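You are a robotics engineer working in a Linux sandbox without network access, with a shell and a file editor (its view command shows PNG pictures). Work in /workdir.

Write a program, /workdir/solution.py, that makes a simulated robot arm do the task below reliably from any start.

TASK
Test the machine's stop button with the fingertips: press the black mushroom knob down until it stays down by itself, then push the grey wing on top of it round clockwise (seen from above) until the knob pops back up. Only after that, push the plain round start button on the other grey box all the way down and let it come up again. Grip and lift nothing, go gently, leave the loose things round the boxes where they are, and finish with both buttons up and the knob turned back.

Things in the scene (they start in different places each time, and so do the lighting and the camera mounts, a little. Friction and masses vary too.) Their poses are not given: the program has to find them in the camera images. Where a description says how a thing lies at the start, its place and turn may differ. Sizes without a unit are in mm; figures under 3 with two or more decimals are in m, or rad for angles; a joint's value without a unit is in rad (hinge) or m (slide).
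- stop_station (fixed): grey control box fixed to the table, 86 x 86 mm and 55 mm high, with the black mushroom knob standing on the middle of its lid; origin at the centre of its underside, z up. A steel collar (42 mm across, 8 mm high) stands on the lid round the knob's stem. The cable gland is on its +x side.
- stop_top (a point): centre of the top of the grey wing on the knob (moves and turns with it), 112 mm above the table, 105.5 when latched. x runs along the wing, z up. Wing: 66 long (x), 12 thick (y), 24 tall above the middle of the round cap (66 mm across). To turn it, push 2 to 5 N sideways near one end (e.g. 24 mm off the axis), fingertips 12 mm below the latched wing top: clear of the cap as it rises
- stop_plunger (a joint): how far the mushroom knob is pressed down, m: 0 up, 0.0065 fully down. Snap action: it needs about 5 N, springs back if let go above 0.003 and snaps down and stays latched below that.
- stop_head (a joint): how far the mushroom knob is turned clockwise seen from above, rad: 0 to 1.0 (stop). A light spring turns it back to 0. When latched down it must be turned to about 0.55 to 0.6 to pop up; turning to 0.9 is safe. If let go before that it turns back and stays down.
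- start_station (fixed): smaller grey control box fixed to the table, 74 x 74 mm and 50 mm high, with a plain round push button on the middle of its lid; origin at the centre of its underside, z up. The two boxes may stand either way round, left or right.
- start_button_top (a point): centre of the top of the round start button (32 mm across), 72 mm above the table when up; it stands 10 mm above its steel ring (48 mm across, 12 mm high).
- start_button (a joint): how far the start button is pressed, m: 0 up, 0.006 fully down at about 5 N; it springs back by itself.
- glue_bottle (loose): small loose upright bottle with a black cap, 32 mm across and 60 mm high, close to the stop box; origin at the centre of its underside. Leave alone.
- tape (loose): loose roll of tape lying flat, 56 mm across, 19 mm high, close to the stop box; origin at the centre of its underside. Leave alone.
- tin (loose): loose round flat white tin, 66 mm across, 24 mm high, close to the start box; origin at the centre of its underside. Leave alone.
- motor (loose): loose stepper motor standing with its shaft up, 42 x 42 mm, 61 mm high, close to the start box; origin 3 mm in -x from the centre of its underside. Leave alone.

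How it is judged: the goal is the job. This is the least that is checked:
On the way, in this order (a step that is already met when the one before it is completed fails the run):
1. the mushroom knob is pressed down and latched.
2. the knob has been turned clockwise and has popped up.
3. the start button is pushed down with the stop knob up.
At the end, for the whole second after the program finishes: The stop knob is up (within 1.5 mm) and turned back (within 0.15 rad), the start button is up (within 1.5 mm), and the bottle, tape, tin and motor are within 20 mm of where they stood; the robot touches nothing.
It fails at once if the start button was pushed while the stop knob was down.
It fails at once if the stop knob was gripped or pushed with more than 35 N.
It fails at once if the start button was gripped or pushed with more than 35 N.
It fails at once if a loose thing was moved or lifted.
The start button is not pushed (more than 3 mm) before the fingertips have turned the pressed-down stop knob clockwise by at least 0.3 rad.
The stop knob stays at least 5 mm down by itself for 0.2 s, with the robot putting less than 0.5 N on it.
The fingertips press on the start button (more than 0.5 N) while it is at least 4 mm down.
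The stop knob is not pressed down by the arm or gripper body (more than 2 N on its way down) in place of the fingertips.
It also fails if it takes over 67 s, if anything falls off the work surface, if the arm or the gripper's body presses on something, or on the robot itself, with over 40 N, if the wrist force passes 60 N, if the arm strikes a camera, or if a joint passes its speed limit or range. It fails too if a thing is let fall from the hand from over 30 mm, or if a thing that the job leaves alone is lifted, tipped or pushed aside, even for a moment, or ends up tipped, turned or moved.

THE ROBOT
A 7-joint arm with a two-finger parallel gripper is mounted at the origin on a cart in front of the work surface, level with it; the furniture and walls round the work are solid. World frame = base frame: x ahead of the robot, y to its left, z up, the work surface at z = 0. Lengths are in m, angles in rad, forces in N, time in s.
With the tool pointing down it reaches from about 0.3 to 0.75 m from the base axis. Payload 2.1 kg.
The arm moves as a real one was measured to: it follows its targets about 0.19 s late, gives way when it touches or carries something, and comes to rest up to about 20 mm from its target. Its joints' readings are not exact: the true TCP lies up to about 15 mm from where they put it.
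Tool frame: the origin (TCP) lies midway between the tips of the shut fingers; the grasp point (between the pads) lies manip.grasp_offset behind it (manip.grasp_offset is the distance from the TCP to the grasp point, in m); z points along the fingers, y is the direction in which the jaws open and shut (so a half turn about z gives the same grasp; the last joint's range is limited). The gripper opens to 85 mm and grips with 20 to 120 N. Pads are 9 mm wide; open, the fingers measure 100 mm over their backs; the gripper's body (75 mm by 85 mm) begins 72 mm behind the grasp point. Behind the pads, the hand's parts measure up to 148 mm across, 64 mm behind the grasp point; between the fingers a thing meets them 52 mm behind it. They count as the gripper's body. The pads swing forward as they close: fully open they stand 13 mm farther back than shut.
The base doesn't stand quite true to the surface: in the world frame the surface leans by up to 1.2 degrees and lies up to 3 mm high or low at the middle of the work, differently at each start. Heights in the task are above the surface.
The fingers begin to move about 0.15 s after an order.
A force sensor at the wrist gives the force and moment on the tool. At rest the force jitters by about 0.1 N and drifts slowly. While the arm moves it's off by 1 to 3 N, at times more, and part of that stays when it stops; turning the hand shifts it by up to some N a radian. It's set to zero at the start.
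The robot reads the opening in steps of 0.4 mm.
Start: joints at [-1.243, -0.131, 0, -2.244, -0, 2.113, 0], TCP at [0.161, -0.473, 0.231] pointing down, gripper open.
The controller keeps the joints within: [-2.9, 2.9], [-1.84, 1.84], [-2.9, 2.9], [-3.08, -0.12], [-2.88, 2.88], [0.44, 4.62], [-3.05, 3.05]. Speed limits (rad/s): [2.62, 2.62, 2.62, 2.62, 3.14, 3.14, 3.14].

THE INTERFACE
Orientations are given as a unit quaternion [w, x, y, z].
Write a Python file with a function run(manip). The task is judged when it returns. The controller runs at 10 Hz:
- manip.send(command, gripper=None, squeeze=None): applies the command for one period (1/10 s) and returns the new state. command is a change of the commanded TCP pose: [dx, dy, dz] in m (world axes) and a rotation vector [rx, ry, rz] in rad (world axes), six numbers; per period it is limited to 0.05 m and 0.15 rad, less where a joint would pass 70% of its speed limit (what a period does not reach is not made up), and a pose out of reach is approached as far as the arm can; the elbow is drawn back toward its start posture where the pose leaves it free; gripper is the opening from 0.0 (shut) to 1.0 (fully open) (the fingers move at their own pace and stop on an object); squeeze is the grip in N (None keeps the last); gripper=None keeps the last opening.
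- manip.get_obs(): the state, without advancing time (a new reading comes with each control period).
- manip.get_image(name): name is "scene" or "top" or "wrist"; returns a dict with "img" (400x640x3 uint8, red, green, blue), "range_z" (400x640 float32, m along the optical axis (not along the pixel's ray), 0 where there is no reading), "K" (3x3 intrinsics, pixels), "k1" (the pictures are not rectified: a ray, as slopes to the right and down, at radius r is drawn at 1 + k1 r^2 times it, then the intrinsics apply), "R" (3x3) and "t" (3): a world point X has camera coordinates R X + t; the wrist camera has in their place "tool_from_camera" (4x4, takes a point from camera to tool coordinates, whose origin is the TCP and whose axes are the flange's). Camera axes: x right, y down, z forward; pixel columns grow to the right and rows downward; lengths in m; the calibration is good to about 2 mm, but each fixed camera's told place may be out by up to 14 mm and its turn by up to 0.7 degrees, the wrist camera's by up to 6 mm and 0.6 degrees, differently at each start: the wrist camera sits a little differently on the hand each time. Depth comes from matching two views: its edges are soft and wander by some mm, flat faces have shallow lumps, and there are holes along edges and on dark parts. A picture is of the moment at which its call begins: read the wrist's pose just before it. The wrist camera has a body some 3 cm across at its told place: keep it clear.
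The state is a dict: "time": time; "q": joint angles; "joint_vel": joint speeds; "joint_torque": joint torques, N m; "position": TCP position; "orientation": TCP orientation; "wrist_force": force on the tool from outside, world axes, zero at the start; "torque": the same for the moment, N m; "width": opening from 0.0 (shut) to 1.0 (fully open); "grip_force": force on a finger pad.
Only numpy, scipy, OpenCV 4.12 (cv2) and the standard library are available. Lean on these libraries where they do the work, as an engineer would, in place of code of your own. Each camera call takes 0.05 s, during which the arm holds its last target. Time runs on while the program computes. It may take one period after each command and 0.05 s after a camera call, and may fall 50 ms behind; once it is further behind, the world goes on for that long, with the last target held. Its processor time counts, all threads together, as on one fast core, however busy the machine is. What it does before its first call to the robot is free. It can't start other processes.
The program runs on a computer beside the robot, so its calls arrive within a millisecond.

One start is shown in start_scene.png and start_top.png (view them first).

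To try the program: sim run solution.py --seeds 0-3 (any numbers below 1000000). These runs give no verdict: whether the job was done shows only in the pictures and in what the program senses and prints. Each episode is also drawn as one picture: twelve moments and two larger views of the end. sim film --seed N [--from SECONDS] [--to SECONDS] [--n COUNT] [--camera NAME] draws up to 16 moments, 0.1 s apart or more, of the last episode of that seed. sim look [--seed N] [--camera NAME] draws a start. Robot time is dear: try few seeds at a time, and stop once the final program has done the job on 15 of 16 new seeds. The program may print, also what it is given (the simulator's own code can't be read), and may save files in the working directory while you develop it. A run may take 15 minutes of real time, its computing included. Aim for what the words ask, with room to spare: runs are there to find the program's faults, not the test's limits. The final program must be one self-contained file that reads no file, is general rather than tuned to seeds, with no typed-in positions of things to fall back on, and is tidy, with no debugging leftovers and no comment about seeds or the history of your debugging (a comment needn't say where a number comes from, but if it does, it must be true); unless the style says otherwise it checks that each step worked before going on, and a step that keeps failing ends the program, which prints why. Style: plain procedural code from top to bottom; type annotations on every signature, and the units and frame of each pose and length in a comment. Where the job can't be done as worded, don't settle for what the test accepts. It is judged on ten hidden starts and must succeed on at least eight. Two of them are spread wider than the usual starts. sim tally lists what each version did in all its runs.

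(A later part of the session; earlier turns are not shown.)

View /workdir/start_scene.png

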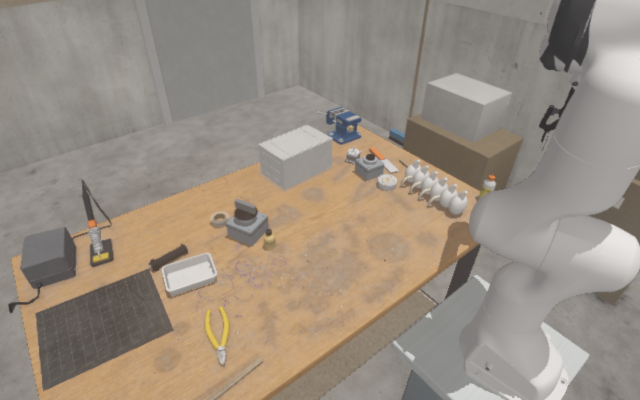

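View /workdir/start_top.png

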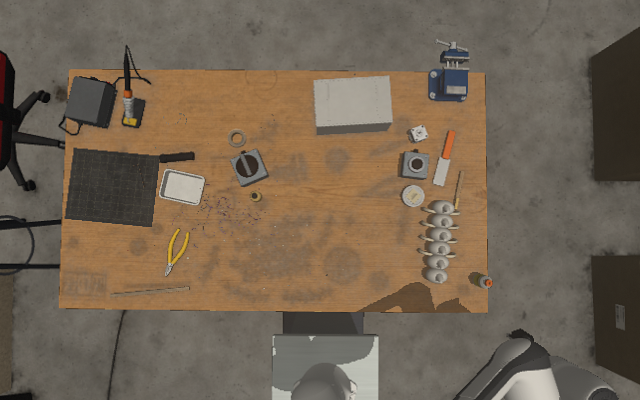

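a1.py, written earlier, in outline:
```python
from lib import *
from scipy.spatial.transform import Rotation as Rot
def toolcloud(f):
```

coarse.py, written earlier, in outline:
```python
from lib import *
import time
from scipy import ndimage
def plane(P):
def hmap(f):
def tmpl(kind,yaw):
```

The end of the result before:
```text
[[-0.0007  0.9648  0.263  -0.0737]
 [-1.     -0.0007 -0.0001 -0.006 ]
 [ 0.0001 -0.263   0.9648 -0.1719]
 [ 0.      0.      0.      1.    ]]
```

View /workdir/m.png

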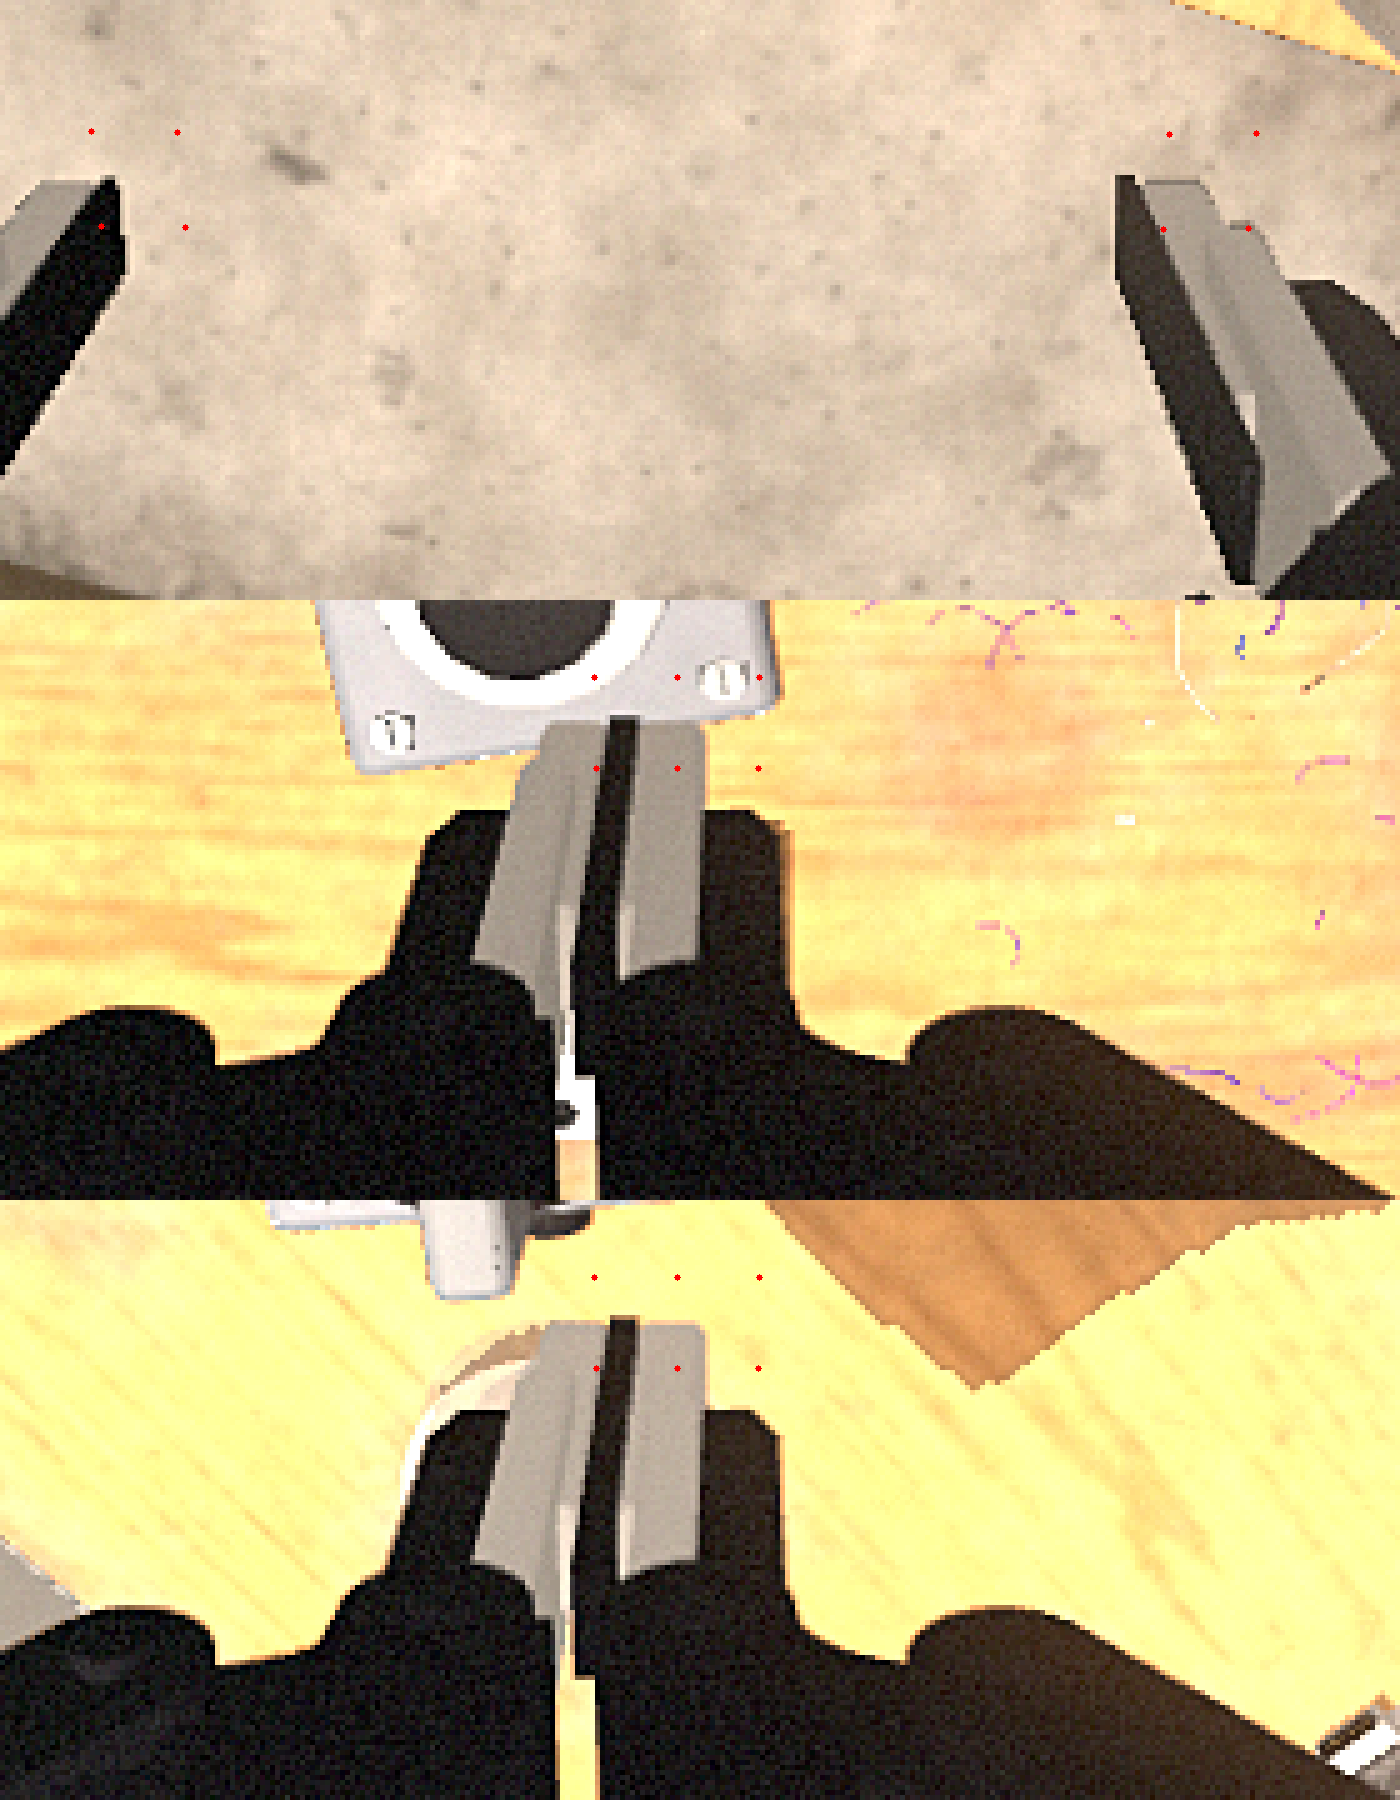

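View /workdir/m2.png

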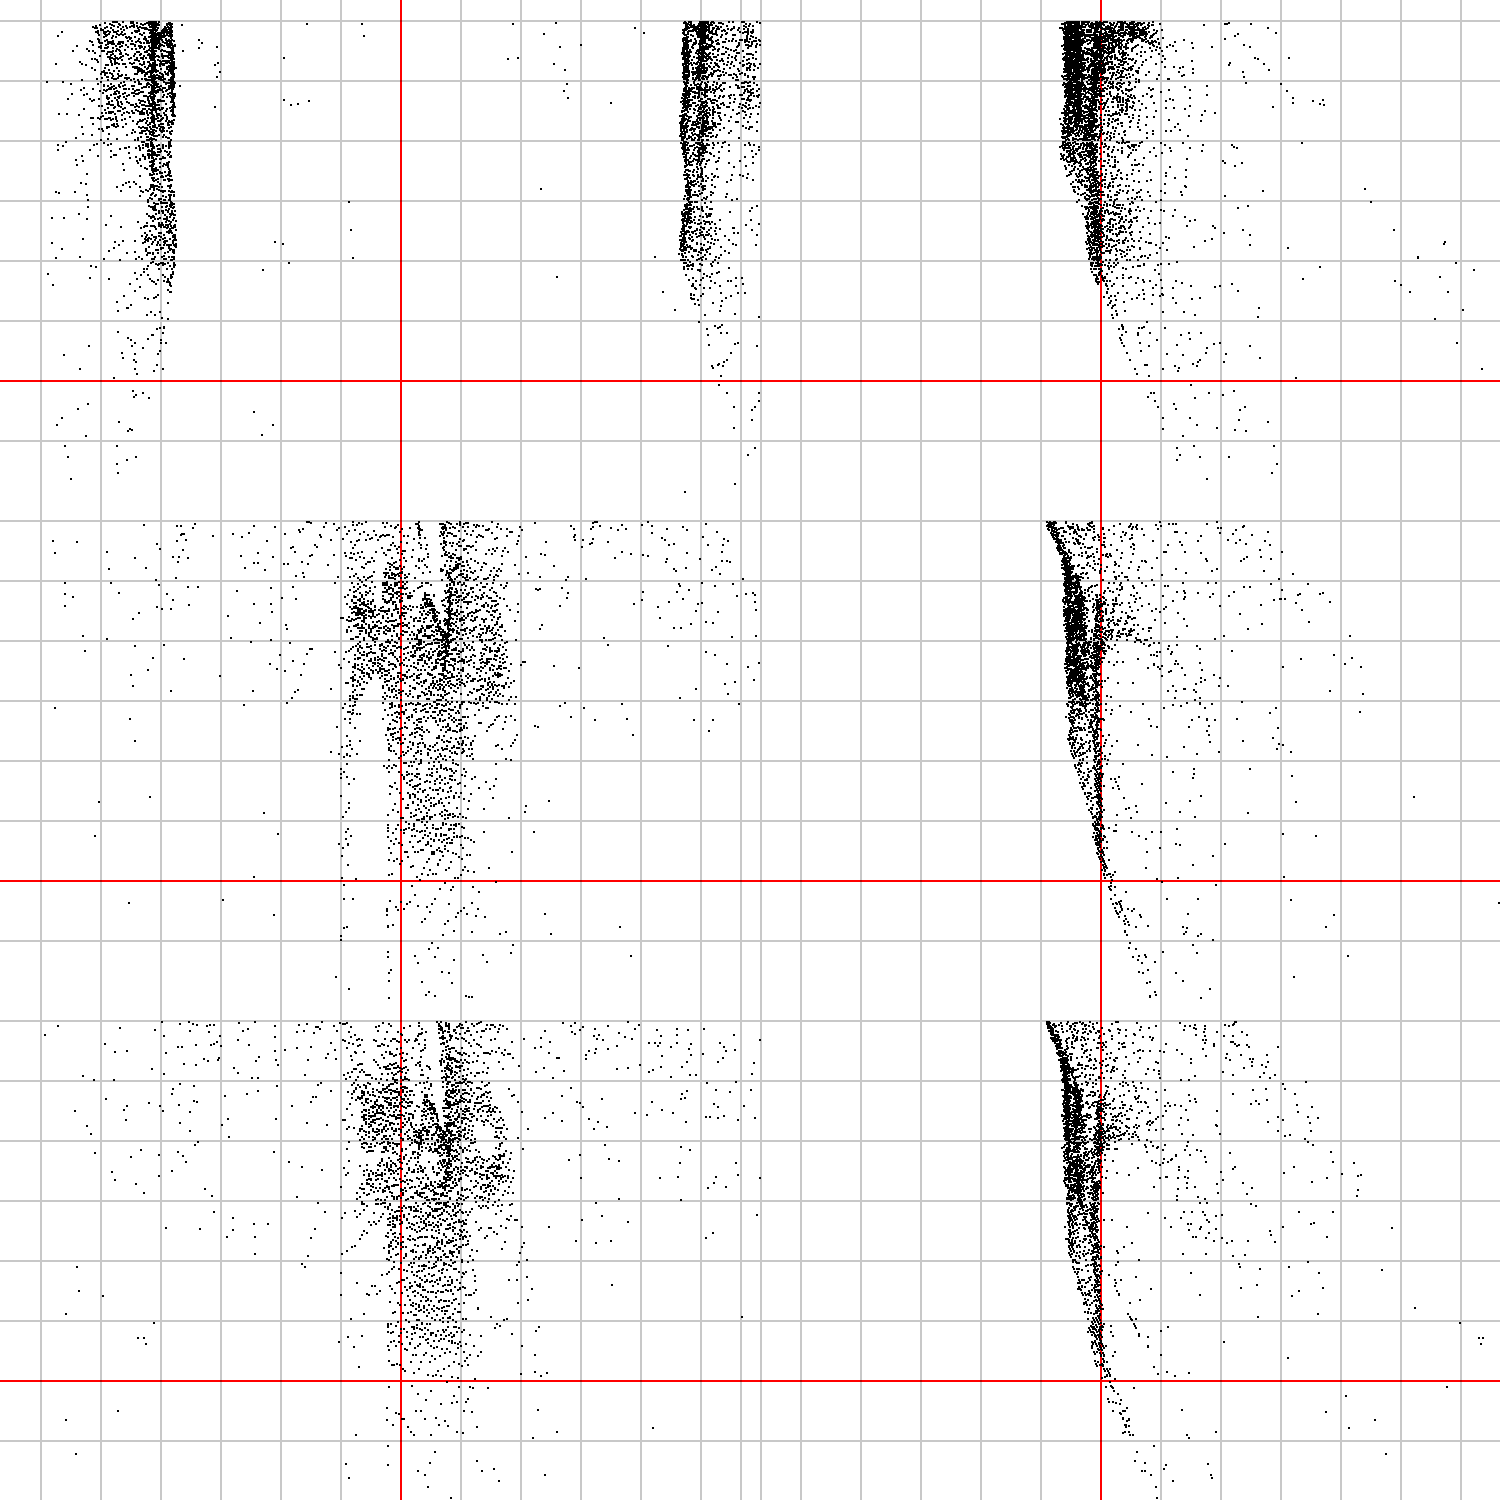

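```bash
cd /workdir; cat > a2.py <<'E'
from a1 import *
from coarse import plane
ims=[]
for k,(o,f) in enumerate(d['pics']):
    if k==0: continue
    P=toolcloud(f)[f['range_z']>0]
    tip=P[(P[:,2]<-0.004)&(P[:,2]>-.018)&(abs(P[:,1])<.02)&(abs(P[:,0])<.02)]
    print('tip',len(tip),np.median(tip,0)*1000,np.percentile(tip[:,1],[10,90]).mean()*1000,np.percentile(tip[:,0],[10,25])*1000)
    P=P[P[:,2]>0.012]
    W=Rot.from_quat(o['orientation'],scalar_first=True).apply(P)+o['position']
    c0=d['start'][0] if k<3 else d['stop'][0]
    r=np.linalg.norm(W[:,:2]-c0,axis=1)
    c=plane(W[(r<.16)&(r>.07)][::5])
    Q=W[r<.08]; h=Q[:,2]-Q[:,:2]@c[:2]-c[2]
    if k>=3:
        lid=Q[abs(h-.055)<.004]; hl=np.median(h[abs(h-.055)<.004])
        ht=np.median(h[(h>.1)&(h<.12)])
        w=Q[abs(h-ht)<.003]
        cc=w.mean(0); u,s,vt=np.linalg.svd(w[:,:2]-cc[:2],full_matrices=False)
        a=(w[:,:2]-cc[:2])@vt.T
        ext=np.percentile(a,[2,98],axis=0)
        print(k,c,'lid',round(hl*1000,1),'top',round(ht*1000,1),(cc[:2]+ext.mean(0)@vt)*1000,cc[2]*1000,np.arctan(vt[0,1]/vt[0,0]).round(3),np.diff(ext,axis=0)*1000)
        rect=cv2.minAreaRect((lid[:,:2]*1000).astype(np.float32));print('    ',np.round(rect[0],1),np.round(rect[1],1),round(np.radians(rect[2]),3))
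    else:
        ht=np.median(h[(h>.068)&(h<.08)]); w=Q[abs(h-ht)<.003];print(k,c,ht,w.mean(0),np.percentile(w[:,:2],[2,98],axis=0).mean(0))
    a=np.zeros((480,480,3),np.uint8); ij=((Q[:,:2]-c0)*3000+240).astype(int).clip(0,479)
    s=np.argsort(h); cl=col(h[s][None],0.04,.12,np.ones((1,len(h)),bool))[0]
    for dx in(0,1):
      for dy in (0,1):a[(ij[s,0]+dx).clip(0,479),(ij[s,1]+dy).clip(0,479)]=cl
    ims.append(a)
    if k==4:
        x=(Q[:,:2]-cc[:2])@vt.T
        b=np.full((500,1400,3),255,np.uint8)
        for j,ox in((0,350),(1,1050)):
            b[(490-(h-.04)*6000).astype(int).clip(0,499),(x[:,j]*6000+ox).astype(int).clip(0,1399)]=0
        for g in range(8): cv2.line(b,(0,490-60*g),(1400,490-60*g),(0,0,255))
        cv2.imwrite('m2.png',b)
cv2.imwrite('m.png',np.vstack([np.hstack(ims[:4]),np.hstack(ims[4:8])]))
E
python3 a2.py
```

View /workdir/m.png

View /workdir/m2.png

```text
tip 328 [ -0.2757   4.9814 -10.936 ] 4.245323302850514 [-1.5468 -0.7628]
1 [ 0.0056 -0.0174  0.0072] 0.07171169470240804 [0.5001 0.103  0.0798] [0.5005 0.1029]
tip 305 [ -0.5777   5.2681 -11.7859] 4.559886406983684 [-2.0351 -1.104 ]
2 [ 0.0063 -0.0144  0.0063] 0.07171314261224537 [0.4962 0.1035 0.0796] [0.4984 0.106 ]
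tip 319 [ -0.4676   5.1196 -11.2962] 4.615837445492698 [-2.0858 -1.0158]
3 [-0.0003 -0.0222  0.0047] lid 54.9 top 111.4 [ 604.4417 -145.0708] 119.32448442837376 0.953 [[59.3679 10.8359]]
     [ 617.9 -129.1] [126.4  85.5] 0.939
tip 327 [ -0.8936   5.0101 -11.5954] 4.019682896828144 [-2.0771 -1.3712]
4 [-0.0002 -0.022   0.0045] lid 54.9 top 111.4 [ 604.0678 -144.3082] 119.03893650842429 0.984 [[61.1355 10.6364]]
     [ 613.3 -133.2] [113.   85.6] 0.966
tip 312 [ -0.5978   4.6568 -11.5221] 4.1020000782513835 [-2.0518 -0.9965]
5 [-0.0002 -0.0223  0.0044] lid 55.0 top 111.5 [ 604.742  -143.9369] 119.07746196615221 0.959 [[60.8612 10.479 ]]
     [ 613.  -134.8] [109.6  84.4] 0.951
tip 277 [ -1.028    5.8232 -11.6685] 4.491837725891389 [-2.3934 -1.6351]
6 [ 0.0002 -0.0218  0.0043] lid 54.9 top 111.3 [ 603.6501 -144.3186] 119.02256422656852 0.971 [[59.2705 10.824 ]]
     [ 608.9 -130.3] [115.1  96.1] 0.998
tip 294 [ -0.7985   5.2699 -11.8393] 4.668022170505193 [-2.4187 -1.3367]
7 [ 0.001  -0.0214  0.0042] lid 54.9 top 111.3 [ 605.0098 -143.736 ] 119.32608122244119 0.967 [[59.4713 10.547 ]]
     [ 615.5 -130.5] [120.3  85. ] 0.938
tip 343 [ -0.5038   4.9836 -11.4582] 4.437770536958192 [-2.0119 -1.0228]
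8 [-0.0005 -0.0222  0.0044] lid 54.9 top 111.4 [ 599.3088 -150.5084] 118.96840374721864 0.961 [[45.006  10.3249]]
     [ 608.5 -139.6] [99.5 85.1] 0.97
tip 305 [ -0.9488   4.3857 -11.6592] 3.6067949052281 [-2.2892 -1.3889]
9 [-0.0004 -0.0225  0.0046] lid 54.9 top 111.4 [ 604.2013 -144.5299] 119.12396068622007 0.974 [[60.5625 10.565 ]]
     [ 607.1 -142.5] [91.1 84.1] 0.956
tip 336 [ -0.8511   5.3012 -11.4793] 4.371964768376297 [-2.1993 -1.2687]
10 [-0.     -0.0218  0.0043] lid 54.9 top 111.5 [ 603.4873 -144.4448] 119.02601208677392 0.971 [[58.4613 10.8243]]
     [ 612.6 -134.1] [111.5  85.1] 0.955
```

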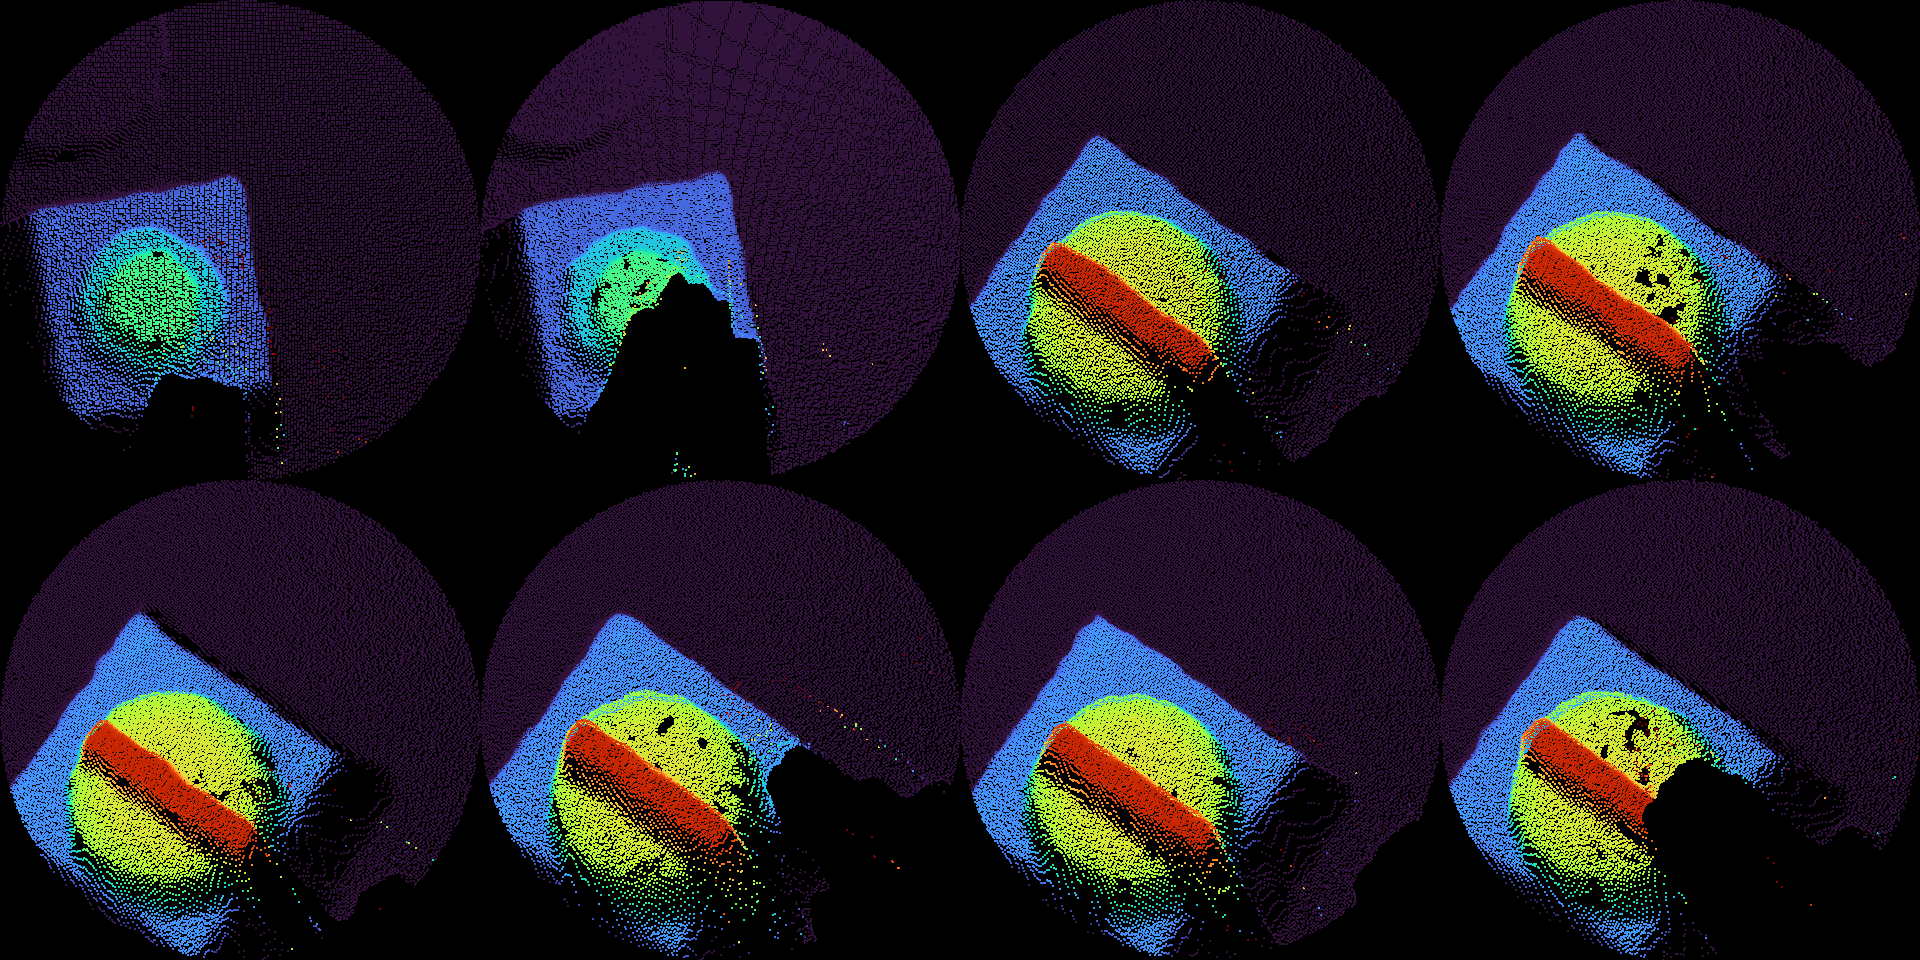

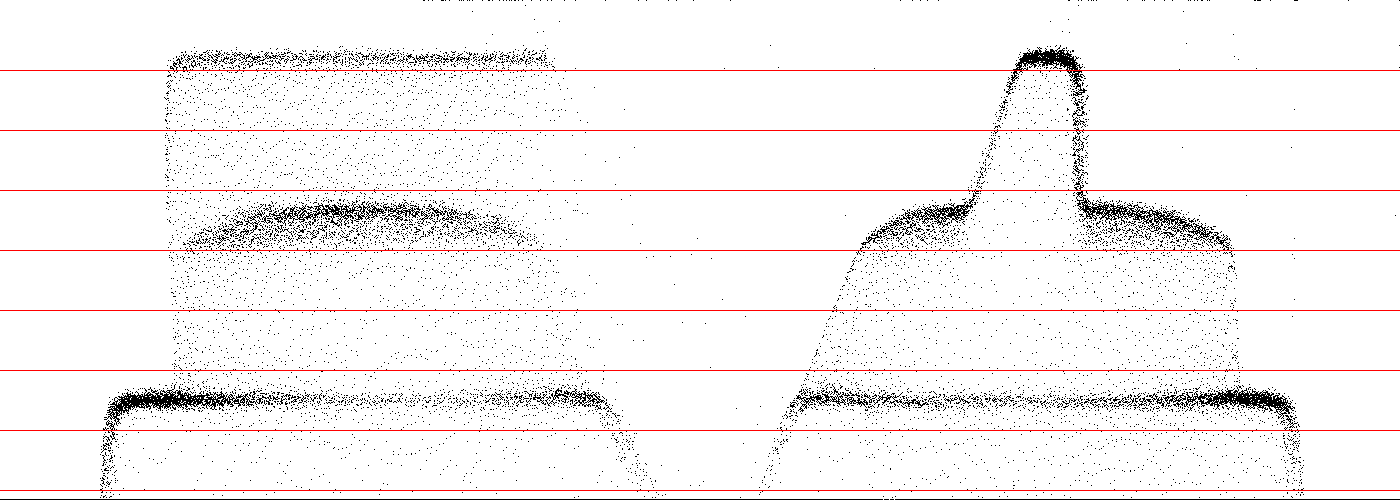

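```bash
cd /workdir; cat > solution.py <<'E'
"""Test the stop button with the shut fingertips, then push the start button.

The top camera finds the two boxes roughly. The wrist camera, checked against the
fingertips it sees, measures each button from close by and shows whether a step worked.

Units are m, rad, N and s throughout. "World" is the base frame as the joint readings
give it, "tool" is the TCP frame, and a "height" is measured up from the table.
"""
from dataclasses import dataclass
from typing import Any

import cv2
import numpy as np
from scipy import ndimage
from scipy.spatial.transform import Rotation

PERIOD = 0.1                    # s, one command
UP = np.array([0.0, 0.0, 1.0])  # world
TRIES = 3                       # for each step

# The things. Sizes in m, heights in m above the table.
STOP_SIDE, STOP_LID_HEIGHT = 0.086, 0.055
CAP_DIAMETER, CAP_HEIGHT = 0.066, 0.085
WING_SIZE, WING_HEIGHT, KNOB_TRAVEL = (0.066, 0.012), 0.112, 0.0065
START_SIDE, START_LID_HEIGHT = 0.074, 0.050
RING_DIAMETER, RING_HEIGHT = 0.048, 0.062
BUTTON_SIZE, BUTTON_HEIGHT, BUTTON_TRAVEL = (0.032, 0.032), 0.072, 0.006

# The height map in which the boxes are sought.
MAP_CORNER = np.array([0.20, -0.66])  # m, world x and y of cell (0, 0)
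MAP_SHAPE = (220, 440)                # cells along world x and y
CELL = 0.003                          # m
MODEL_HALF = 20                       # cells from a box model's centre to its edge

# The shut fingertips.
PAD_HALF_WIDTH = 0.0045  # m, along tool x
TIP_RADIUS = 0.008       # m, from the TCP sideways to where the tips meet the wing
SQUEEZE = 20.0           # N

# Moving.
TRAVEL_HEIGHT = 0.21              # m, TCP above the table between the boxes
VIEW_AHEAD, VIEW_ABOVE = 0.025, 0.055  # m, TCP past (tool x) and above a thing looked at
HOVER = 0.016                     # m, TCP above a button before it feels its way down
FAST, SLOW, CREEP = 0.22, 0.05, 0.012  # m/s, mean TCP speeds
YAW_SPEED = 0.6                   # rad/s, mean
GAIN_P, GAIN_I = 0.4, 0.22        # position feedback, per period
MAX_TRIM = 0.03                   # m along each world axis
CRASH_FORCE = 25.0                # N, change of wrist force that ends a free move

# Working the buttons.
PRESS_FORCE = 8.0     # N, well over the 5 N that either button needs
PUSH_RADIUS = 0.024   # m, along the wing from the knob's axis
PUSH_DEPTH = 0.012    # m, TCP below the top of the latched wing
CLEAR_ANGLE = -0.3    # rad clockwise, where the tips stand clear of the resting wing
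TURN_ANGLE = 0.8      # rad clockwise, between the release (0.6) and the stop (1.0)
TURN_SPEED = 0.4      # rad/s
TURN_FORCE = 12.0     # N, most that is put on the wing


@dataclass
class Arm:
    """The robot and what has been asked of it."""
    manip: Any
    obs: dict                # latest state
    target: np.ndarray       # m, world: commanded TCP position
    attitude: Rotation       # world from tool, commanded
    goals: list[np.ndarray]  # m, world: where the TCP was wanted, one per period
    trim: np.ndarray         # m, world: offset of the target that makes up for friction
    tip_seen: np.ndarray     # m, tool: where the told camera mount puts the true TCP


@dataclass
class Face:
    """The flat top of the wing or of the start button."""
    centre: np.ndarray  # m, world
    yaw: float          # rad about world z, direction of its length
    height: float       # m above the table


# ---------------------------------------------------------------- seeing

def camera_points(frame: dict) -> np.ndarray:
    """One point per pixel (m, camera frame); NaN where there is no reading."""
    depth = np.where(frame["range_z"] > 0, frame["range_z"], np.nan)  # m
    rows, columns = np.indices(depth.shape, dtype=np.float32)
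    pixels = np.dstack([columns, rows]).reshape(-1, 1, 2)
    slopes = cv2.undistortPoints(pixels, frame["K"], np.array([frame["k1"], 0, 0, 0]))
    return np.dstack([slopes.reshape(*depth.shape, 2) * depth[..., None], depth])


def tool_points(arm: Arm) -> np.ndarray:
    """A wrist picture as one point per pixel (m, tool frame by the told mount)."""
    frame = arm.manip.get_image("wrist")
    mount = frame["tool_from_camera"]
    return camera_points(frame) @ mount[:3, :3].T + mount[:3, 3]


def fit_table(points: np.ndarray) -> np.ndarray:
    """The plane z = a x + b y + c, as (a, b, c), that most points (m, world) lie on."""
    if len(points) < 500:
        raise RuntimeError("the camera shows too little of the table")
    basis = np.c_[points[:, :2], np.ones(len(points))]
    plane = np.array([0.0, 0.0, np.median(points[:, 2])])
    for band in (0.02, 0.012, 0.008, 0.005):  # m
        inside = np.abs(basis @ plane - points[:, 2]) < band
        plane = np.linalg.lstsq(basis[inside], points[inside, 2], rcond=None)[0]
    return plane


def heights_over(table: np.ndarray, points: np.ndarray) -> np.ndarray:
    """Heights (m) of points (m, world) above the table plane."""
    return points[..., 2] - points[..., :2] @ table[:2] - table[2]


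def height_map(frame: dict) -> tuple[np.ndarray, np.ndarray]:
    """Heights (m) on the world grid as a fixed camera sees them, and the table plane."""
    points = (camera_points(frame)[frame["range_z"] > 0] - frame["t"]) @ frame["R"]  # m, world
    cells = np.round((points[:, :2] - MAP_CORNER) / CELL).astype(int)
    keep = (cells >= 0).all(1) & (cells < MAP_SHAPE).all(1) & (points[:, 2] > -0.06)
    points, cells = points[keep], cells[keep]
    table = fit_table(points[::5])
    heights = np.full(MAP_SHAPE, -np.inf, np.float32)
    np.maximum.at(heights, tuple(cells.T), heights_over(table, points))
    nearest = ndimage.distance_transform_edt(np.isinf(heights), return_distances=False,
                                             return_indices=True)
    return heights[tuple(nearest)], table


def box_model(name: str, yaw: float) -> np.ndarray:
    """Height map (m) of the "stop" or "start" box turned by yaw (rad about world z)."""
    ahead, left = (np.indices((2 * MODEL_HALF + 1,) * 2) - MODEL_HALF) * CELL  # m, world axes
    x = np.abs(ahead * np.cos(yaw) + left * np.sin(yaw))  # m, box frame
    y = np.abs(left * np.cos(yaw) - ahead * np.sin(yaw))
    model = np.zeros(x.shape, np.float32)
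    if name == "stop":
        model[np.maximum(x, y) < STOP_SIDE / 2] = STOP_LID_HEIGHT
        model[np.hypot(x, y) < CAP_DIAMETER / 2] = CAP_HEIGHT
        model[(x < WING_SIZE[0] / 2) & (y < WING_SIZE[1] / 2)] = WING_HEIGHT
    else:
        model[np.maximum(x, y) < START_SIDE / 2] = START_LID_HEIGHT
        model[np.hypot(x, y) < RING_DIAMETER / 2] = RING_HEIGHT
        model[np.hypot(x, y) < BUTTON_SIZE[0] / 2] = BUTTON_HEIGHT
    return cv2.GaussianBlur(model, (0, 0), 1.0)


def match_box(heights: np.ndarray, table: np.ndarray, name: str) -> tuple[Face, float]:
    """The top of the box's button where its model fits best, and the rms misfit (m)."""
    yaws = np.radians(np.arange(-90, 90, 10))
    models = [box_model(name, yaw) for yaw in yaws]
    costs = np.array([cv2.matchTemplate(heights, model, cv2.TM_SQDIFF) for model in models])
    best, *corner = np.unravel_index(costs.argmin(), costs.shape)
    place = MAP_CORNER + CELL * (np.array(corner) + MODEL_HALF)  # m, world x and y
    height = WING_HEIGHT if name == "stop" else BUTTON_HEIGHT
    centre = np.r_[place, place @ table[:2] + table[2] + height]
    return Face(centre, yaws[best], height), float(np.sqrt(costs.min() / models[0].size))


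def find_boxes(arm: Arm) -> tuple[Face, Face]:
    """The wing and the start button to within a few cm, from the top camera."""
    for _ in range(TRIES):
        heights, table = height_map(arm.manip.get_image("top"))
        wing, wing_misfit = match_box(heights, table, "stop")
        button, button_misfit = match_box(heights, table, "start")
        apart = np.linalg.norm((wing.centre - button.centre)[:2])  # m
        if max(wing_misfit, button_misfit) < 0.018 and apart > (STOP_SIDE + START_SIDE) / 2:
            return wing, button
    raise RuntimeError("the top camera does not show both boxes")


def find_fingertips(arm: Arm) -> np.ndarray:
    """Where the wrist camera sees the TCP (m, tool x and y); touch settles z later."""
    points = np.concatenate([tool_points(arm).reshape(-1, 3) for _ in range(3)])
    last_centimetre = (np.abs(points - [0.0, 0.0, -0.011]) < [0.018, 0.02, 0.005]).all(1)
    tips = points[last_centimetre]
    if len(tips) < 100:
        raise RuntimeError("the wrist camera does not show the shut fingertips")
    # The camera looks at the -x side of the pads.
    return np.array([np.median(tips[:, 0]) + PAD_HALF_WIDTH,
                     np.percentile(tips[:, 1], [10, 90]).mean(), 0.0])


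def find_face(arm: Arm, near: Face, size: tuple[float, float],
              band: tuple[float, float]) -> Face | None:
    """In one wrist picture, the flat top of this size (m) in this band of heights (m)."""
    obs = arm.manip.get_obs()
    points = tool_points(arm) - arm.tip_seen  # m, tool
    past_fingers = points[..., 2] > 0.02
    world_from_tool = Rotation.from_quat(obs["orientation"], scalar_first=True).as_matrix()
    points = points @ world_from_tool.T + obs["position"]  # m, world
    distance = np.linalg.norm(points[..., :2] - near.centre[:2], axis=-1)  # m
    heights = heights_over(fit_table(points[past_fingers & (distance < 0.2)][::7]), points)

    mask = past_fingers & (distance < 0.1) & (heights > band[0]) & (heights < band[1])
    solid = cv2.morphologyEx(mask.astype(np.uint8), cv2.MORPH_CLOSE, np.ones((5, 5), np.uint8))
    solid = cv2.morphologyEx(solid, cv2.MORPH_OPEN, np.ones((5, 5), np.uint8))
    count, labels = cv2.connectedComponents(solid)
    faces = []
    for label in range(1, count):
        patch = mask & (labels == label)
        if patch.sum() < 300:
            continue
        level = np.percentile(heights[patch], 70)  # m
        top = patch & (np.abs(heights - level) < 0.003)
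        mean, axes = cv2.PCACompute(points[top][:, :2], None)
        ends = np.percentile((points[top][:, :2] - mean) @ axes.T, [1, 99], axis=0)  # m, own axes
        if (np.abs(ends[1] - ends[0] - size) < 0.003 + 0.12 * np.array(size)).all():
            centre = np.r_[mean[0] + ends.mean(0) @ axes, np.median(points[top][:, 2])]
            yaw = nearest_half_turn(np.arctan2(axes[0, 1], axes[0, 0]), near.yaw)
            faces.append(Face(centre, yaw, float(np.median(heights[top]))))
    return min(faces, key=lambda face: np.linalg.norm(face.centre - near.centre), default=None)


def nearest_half_turn(yaw: float, near: float) -> float:
    """The yaw plus whole half turns that comes closest to near (both rad)."""
    return float(yaw + np.pi * np.round((near - yaw) / np.pi))


# ---------------------------------------------------------------- moving

def step(arm: Arm, goal: np.ndarray, attitude: Rotation | None = None,
         feel: bool = False) -> None:
    """One period towards goal (m, world). With feel, the arm is left to give way in z."""
    attitude = arm.attitude if attitude is None else attitude
    expected = np.mean(arm.goals[-4:-2], axis=0)  # m, world: the arm follows its goals late
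    error = (expected - arm.obs["position"]) * [1.0, 1.0, 0.0 if feel else 1.0]
    arm.trim = np.clip(arm.trim + GAIN_I * error, -MAX_TRIM, MAX_TRIM)
    target = goal + arm.trim + GAIN_P * error
    command = np.r_[target - arm.target, (attitude * arm.attitude.inv()).as_rotvec()]
    arm.obs = arm.manip.send(command, gripper=0.0, squeeze=SQUEEZE)
    arm.target, arm.attitude = target, attitude
    arm.goals.append(goal)


def settle(arm: Arm, tolerance: float) -> None:
    """Hold the last goal until the TCP rests within tolerance (m) of it."""
    goal = arm.goals[-1]  # m, world
    for _ in range(25):
        before = arm.obs["position"]
        step(arm, goal)
        miss = np.linalg.norm(arm.obs["position"] - goal)  # m
        if miss < tolerance and np.linalg.norm(arm.obs["position"] - before) < 0.0007:
            return
    if miss > 2 * tolerance:
        raise RuntimeError(f"the arm stays {1000 * miss:.0f} mm from where it should be")


def move(arm: Arm, goal: np.ndarray, speed: float, yaw: float | None = None,
         max_force: float = CRASH_FORCE) -> bool:
    """Go straight to goal (m, world), turning the hand to point down at yaw (rad, world).

    Stops and returns False if the wrist force changes by more than max_force (N).
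    """
    start, start_attitude = arm.goals[-1], arm.attitude
    attitude = start_attitude if yaw is None else Rotation.from_euler("xz", [np.pi, yaw])
    turn = (attitude * start_attitude.inv()).as_rotvec()  # rad, world
    duration = max(np.linalg.norm(goal - start) / speed, np.linalg.norm(turn) / YAW_SPEED, 0.5)
    free_force = arm.obs["wrist_force"]
    for phase in np.linspace(0.0, np.pi, int(np.ceil(duration / PERIOD)) + 1)[1:]:
        share = (1.0 - np.cos(phase)) / 2
        step(arm, start + share * (goal - start),
             Rotation.from_rotvec(share * turn) * start_attitude)
        if np.linalg.norm(arm.obs["wrist_force"] - free_force) > max_force:
            return False
    return True


def go(arm: Arm, goal: np.ndarray, speed: float, yaw: float | None = None) -> None:
    """A move to goal (m, world) on which nothing should be in the way."""
    if not move(arm, goal, speed, yaw):
        raise RuntimeError("the hand ran into something")


def resting_force(arm: Arm) -> np.ndarray:
    """The wrist force (N, world) averaged while the arm holds still."""
    readings = []
    for _ in range(3):
        step(arm, arm.goals[-1])
        readings.append(arm.obs["wrist_force"])
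    return np.mean(readings, axis=0)


def view_point(face: Face, yaw: float, above: float) -> np.ndarray:
    """TCP place (m, world), above (m) the face, from which the fingers do not hide it."""
    return face.centre + VIEW_AHEAD * np.array([np.cos(yaw), np.sin(yaw), 0.0]) + above * UP


def travel(arm: Arm, face: Face, yaw: float) -> None:
    """Rise clear of everything and cross to above the face, hand at yaw (rad, world)."""
    goal = view_point(face, yaw, TRAVEL_HEIGHT - face.height)  # m, world
    if arm.goals[-1][2] < goal[2]:
        go(arm, np.r_[arm.goals[-1][:2], goal[2]], FAST / 2)
    go(arm, goal, FAST, yaw)
    settle(arm, 0.008)


def look(arm: Arm, name: str, near: Face, yaw: float, above: float = VIEW_ABOVE) -> Face:
    """Measure the "wing" or "start button" from above (m) it, hand at yaw (rad, world)."""
    if name == "wing":
        size, band = WING_SIZE, (WING_HEIGHT - KNOB_TRAVEL - 0.005, WING_HEIGHT + 0.006)
    else:
        size, band = BUTTON_SIZE, (RING_HEIGHT + 0.005, BUTTON_HEIGHT + 0.006)
    for attempt in range(TRIES):
        goal = view_point(near, yaw, above + 0.025 * attempt)  # m, world
        if np.linalg.norm(goal - arm.goals[-1]) > 0.001:
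            go(arm, goal, FAST / 3, yaw)
            settle(arm, 0.006)
        face = find_face(arm, near, size, band) or find_face(arm, near, size, band)
        if face is not None:
            return face
    raise RuntimeError(f"the wrist camera does not show the {name}")


# ---------------------------------------------------------------- the buttons

def press(arm: Arm, face: Face, force: float) -> float | None:
    """Push the middle of the face down with force (N) and let go.

    Returns the TCP's z (m, world) at the bottom, or None if nothing pushed back.
    """
    hover = face.centre + HOVER * UP  # m, world
    go(arm, hover, SLOW)
    settle(arm, 0.002)
    free_force = resting_force(arm)
    bottom = None
    for depth in np.arange(0.0, 0.08, CREEP * PERIOD):  # m, of the goal below the hover
        step(arm, hover - depth * UP, feel=True)
        if (arm.obs["wrist_force"] - free_force)[2] > force:
            for _ in range(3):
                step(arm, arm.goals[-1], feel=True)
            bottom = float(arm.obs["position"][2])
            break
        if arm.obs["position"][2] < face.centre[2] - 0.018:
            break
    # Take the arm's give back out of the goal before the z feedback starts again.
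    while arm.goals[-1][2] < arm.obs["position"][2] + 0.004:
        step(arm, arm.goals[-1] + SLOW * PERIOD * UP, feel=True)
    go(arm, hover, SLOW)
    return bottom


def latch_knob(arm: Arm, raised: Face, yaw: float) -> tuple[Face, float]:
    """Press the knob until it stays down, hand at yaw (rad, world).

    Returns the latched wing and the TCP's z (m, world) when resting on it.
    """
    wing = raised
    for attempt in range(TRIES):
        bottom = press(arm, wing, PRESS_FORCE + 3.0 * attempt)
        wing = look(arm, "wing", wing, yaw)
        drop = raised.height - wing.height  # m
        if bottom is not None and drop > 0.005:
            print(f"stop knob latched, {1000 * drop:.1f} mm down")
            return wing, bottom
    raise RuntimeError("the stop knob does not stay down")


def push_point(wing: Face, angle: float, z: float) -> np.ndarray:
    """TCP place (m, world) at z that holds the wing turned clockwise by angle (rad)."""
    beside_wing = [PUSH_RADIUS, WING_SIZE[1] / 2 + TIP_RADIUS, 0.0]  # m, wing frame
    offset = Rotation.from_euler("z", wing.yaw - angle).apply(beside_wing)
    return np.r_[wing.centre[:2] + offset[:2], z]


def turn_wing(arm: Arm, wing: Face, top_z: float, end_angle: float) -> None:
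    """Push the wing round to end_angle (rad clockwise) and ease it back.

    top_z (m, world) is the TCP's z when resting on the latched wing.
    """
    z = top_z - PUSH_DEPTH  # m, world
    go(arm, push_point(wing, CLEAR_ANGLE, top_z + HOVER), SLOW)
    settle(arm, 0.002)
    if move(arm, push_point(wing, CLEAR_ANGLE, z), SLOW / 2, max_force=5.0):
        settle(arm, 0.002)
        free_force = resting_force(arm)
        angle = CLEAR_ANGLE
        for angle in np.r_[np.arange(CLEAR_ANGLE, end_angle, TURN_SPEED * PERIOD), [end_angle] * 8]:
            step(arm, push_point(wing, angle, z))
            if np.linalg.norm(arm.obs["wrist_force"] - free_force) > TURN_FORCE:
                break
        for back in np.arange(angle, CLEAR_ANGLE, -1.5 * TURN_SPEED * PERIOD):
            step(arm, push_point(wing, back, z))
    go(arm, np.r_[arm.goals[-1][:2], top_z + KNOB_TRAVEL + HOVER], SLOW)


def release_knob(arm: Arm, raised: Face, wing: Face, top_z: float, yaw: float) -> None:
    """Turn the latched wing until the knob is back as it was when raised."""
    for attempt in range(TRIES):
        turn_wing(arm, wing, top_z, TURN_ANGLE + 0.07 * attempt)
        wing = look(arm, "wing", wing, yaw)
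        drop, twist = raised.height - wing.height, raised.yaw - wing.yaw  # m, rad clockwise
        if abs(drop) < 0.0015 and abs(twist) < 0.15:
            print(f"stop knob up again: {1000 * drop:.1f} mm down, turned {twist:.2f} rad")
            return
    raise RuntimeError("the stop knob does not pop up and turn back")


def push_start(arm: Arm, raised: Face, touch_offset: float, yaw: float) -> None:
    """Push the start button fully down and see it come up, hand at yaw (rad, world).

    touch_offset (m, world z) is the TCP's reading on a surface less the camera's.
    """
    button = raised
    for attempt in range(TRIES):
        bottom = press(arm, button, PRESS_FORCE + 3.0 * attempt)
        stroke = 0.0 if bottom is None else button.centre[2] + touch_offset - bottom  # m
        button = look(arm, "start button", button, yaw)
        drop = raised.height - button.height  # m
        if abs(stroke - BUTTON_TRAVEL) < 0.0015 and abs(drop) < 0.0015:
            print(f"start button pushed {1000 * stroke:.1f} mm, now {1000 * drop:.1f} mm down")
            return
    raise RuntimeError("the start button does not go fully down and come up again")


def bearing(face: Face) -> float:
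    """Direction (rad about world z) from the robot's base to the face."""
    return float(np.arctan2(face.centre[1], face.centre[0]))


def do_job(arm: Arm) -> None:
    """Latch the stop knob, release it, then push the start button."""
    wing, button = find_boxes(arm)

    # The hand keeps one yaw at the knob: in line with the wing halfway through its turn.
    wing.yaw = nearest_half_turn(wing.yaw, bearing(wing) + TURN_ANGLE / 2)
    yaw = wing.yaw - TURN_ANGLE / 2
    travel(arm, wing, yaw)
    if arm.obs["width"] > 0.02:
        raise RuntimeError("the fingers do not shut")
    arm.tip_seen = find_fingertips(arm)
    wing = look(arm, "wing", wing, yaw, TRAVEL_HEIGHT - wing.height)
    yaw = wing.yaw - TURN_ANGLE / 2
    raised = look(arm, "wing", wing, yaw)
    latched, top_z = latch_knob(arm, raised, yaw)
    release_knob(arm, raised, latched, top_z, yaw)

    yaw = bearing(button)
    travel(arm, button, yaw)
    button = look(arm, "start button", button, yaw, TRAVEL_HEIGHT - button.height)
    button = look(arm, "start button", button, yaw)
    push_start(arm, button, top_z - latched.centre[2], yaw)


def run(manip: Any) -> None:
    """Do the job; if a step keeps failing, say why and draw the hand back."""
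    obs = manip.get_obs()
    position = np.array(obs["position"])  # m, world
    arm = Arm(manip, obs, position, Rotation.from_quat(obs["orientation"], scalar_first=True),
              goals=[position] * 4, trim=np.zeros(3), tip_seen=np.zeros(3))
    try:
        do_job(arm)
        print("done")
    except RuntimeError as reason:
        print(f"stopped: {reason}")
        move(arm, arm.obs["position"] + 0.04 * UP, SLOW, max_force=np.inf)
E
cat > dev.py <<'E'
import sys, pickle, time, os
sys.path.insert(0,'/workdir')
import numpy as np
import solution as S
class P:
    def __init__(s,m): s.m=m; s.log=[]; s.pics=[]; s.tag=''; s.arm=None
    def get_obs(s): return s.m.get_obs()
    def get_image(s,n):
        o=s.m.get_obs(); f=s.m.get_image(n); s.pics.append((n,o,f,s.tag)); return f
    def send(s,c,**k):
        o=s.m.send(c,**k); s.log.append(dict(o,tag=s.tag)); return o
def run(m):
    p=P(m); ev=[]
    def wrap(n):
        f=getattr(S,n)
        def g(*a,**k):
            old=p.tag; p.tag=old+'/'+n; t=m.get_obs()['time']
            try: r=f(*a,**k)
            finally: p.tag=old
            ev.append((n,t,m.get_obs()['time'],repr(r)))
            if n in('find_face','find_fingertips','find_boxes','press'): print(f'{t:.1f} {n}',r)
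            return r
        setattr(S,n,g)
    np.set_printoptions(precision=4,suppress=True)
    for n in 'find_boxes find_fingertips find_face press turn_wing settle look travel'.split(): wrap(n)
    st=S.step
    def step(arm,goal,*a,**k):
        st(arm,goal,*a,**k); p.log[-1].update(goal=goal,target=arm.target)
    S.step=step
    try: S.run(p)
    finally:
        name=f'/workdir/d/r{time.time_ns()//1000%10**10}.pkl'
        pickle.dump(dict(log=p.log,pics=p.pics,ev=ev),open(name,'wb')); print(name)
E
sim run dev.py --seeds 1
```

```text
seed 1: ran (36.41 s, 0.06 s of it while the program computed)
  peaks (forces smoothed over 0.04 s; joint_speed as a share of its limit): {'wrist_N': 9.95, 'joint_speed': 0.25}
  printed:
    0.0 find_boxes (Face(centre=array([ 0.584 , -0.12  ,  0.1068]), yaw=np.float64(0.8726646259971648), height=0.112), Face(centre=array([0.482 , 0.132 , 0.0711]), yaw=np.float64(-1.3962634015954636), height=0.072))
    3.9 find_fingertips [0.0038 0.0045 0.    ]
    4.1 find_face Face(centre=array([ 0.5989, -0.1456,  0.1192]), yaw=0.9497364355707714, height=0.11166828873123077)
    5.5 find_face Face(centre=array([ 0.5982, -0.1451,  0.1188]), yaw=0.9547930073201482, height=0.11174063502804009)
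    5.6 press 0.11111151041242338
    12.7 find_face Face(centre=array([ 0.5982, -0.1446,  0.1124]), yaw=0.9527616517472879, height=0.10518748064437172)
    stop knob latched, 6.6 mm down
    23.9 find_face Face(centre=array([ 0.5981, -0.1444,  0.1189]), yaw=0.9516945202611596, height=0.11175696640912736)
    stop knob up again: -0.0 mm down, turned 0.00 rad
    26.8 find_face Face(centre=array([0.4968, 0.1062, 0.0798]), yaw=-1.1518831912291387, height=0.07179366288850754)
    28.2 find_face Face(centre=array([0.4962, 0.1081, 0.0791]), yaw=-0.26803485910071817, height=0.07183479504248261)
    28.3 press 0.0719843110210273
    35.1 find_face Face(centre=array([0.4956, 0.1085, 0.0792]), yaw=0.008731209749552842, height=0.0718784802083945)
    start button pushed 5.8 mm, now -0.0 mm down
    done
    /workdir/d/r7186278151.pkl
seed 1 drawn, picture: /workdir/pics/film_6_1.png
1 run
```

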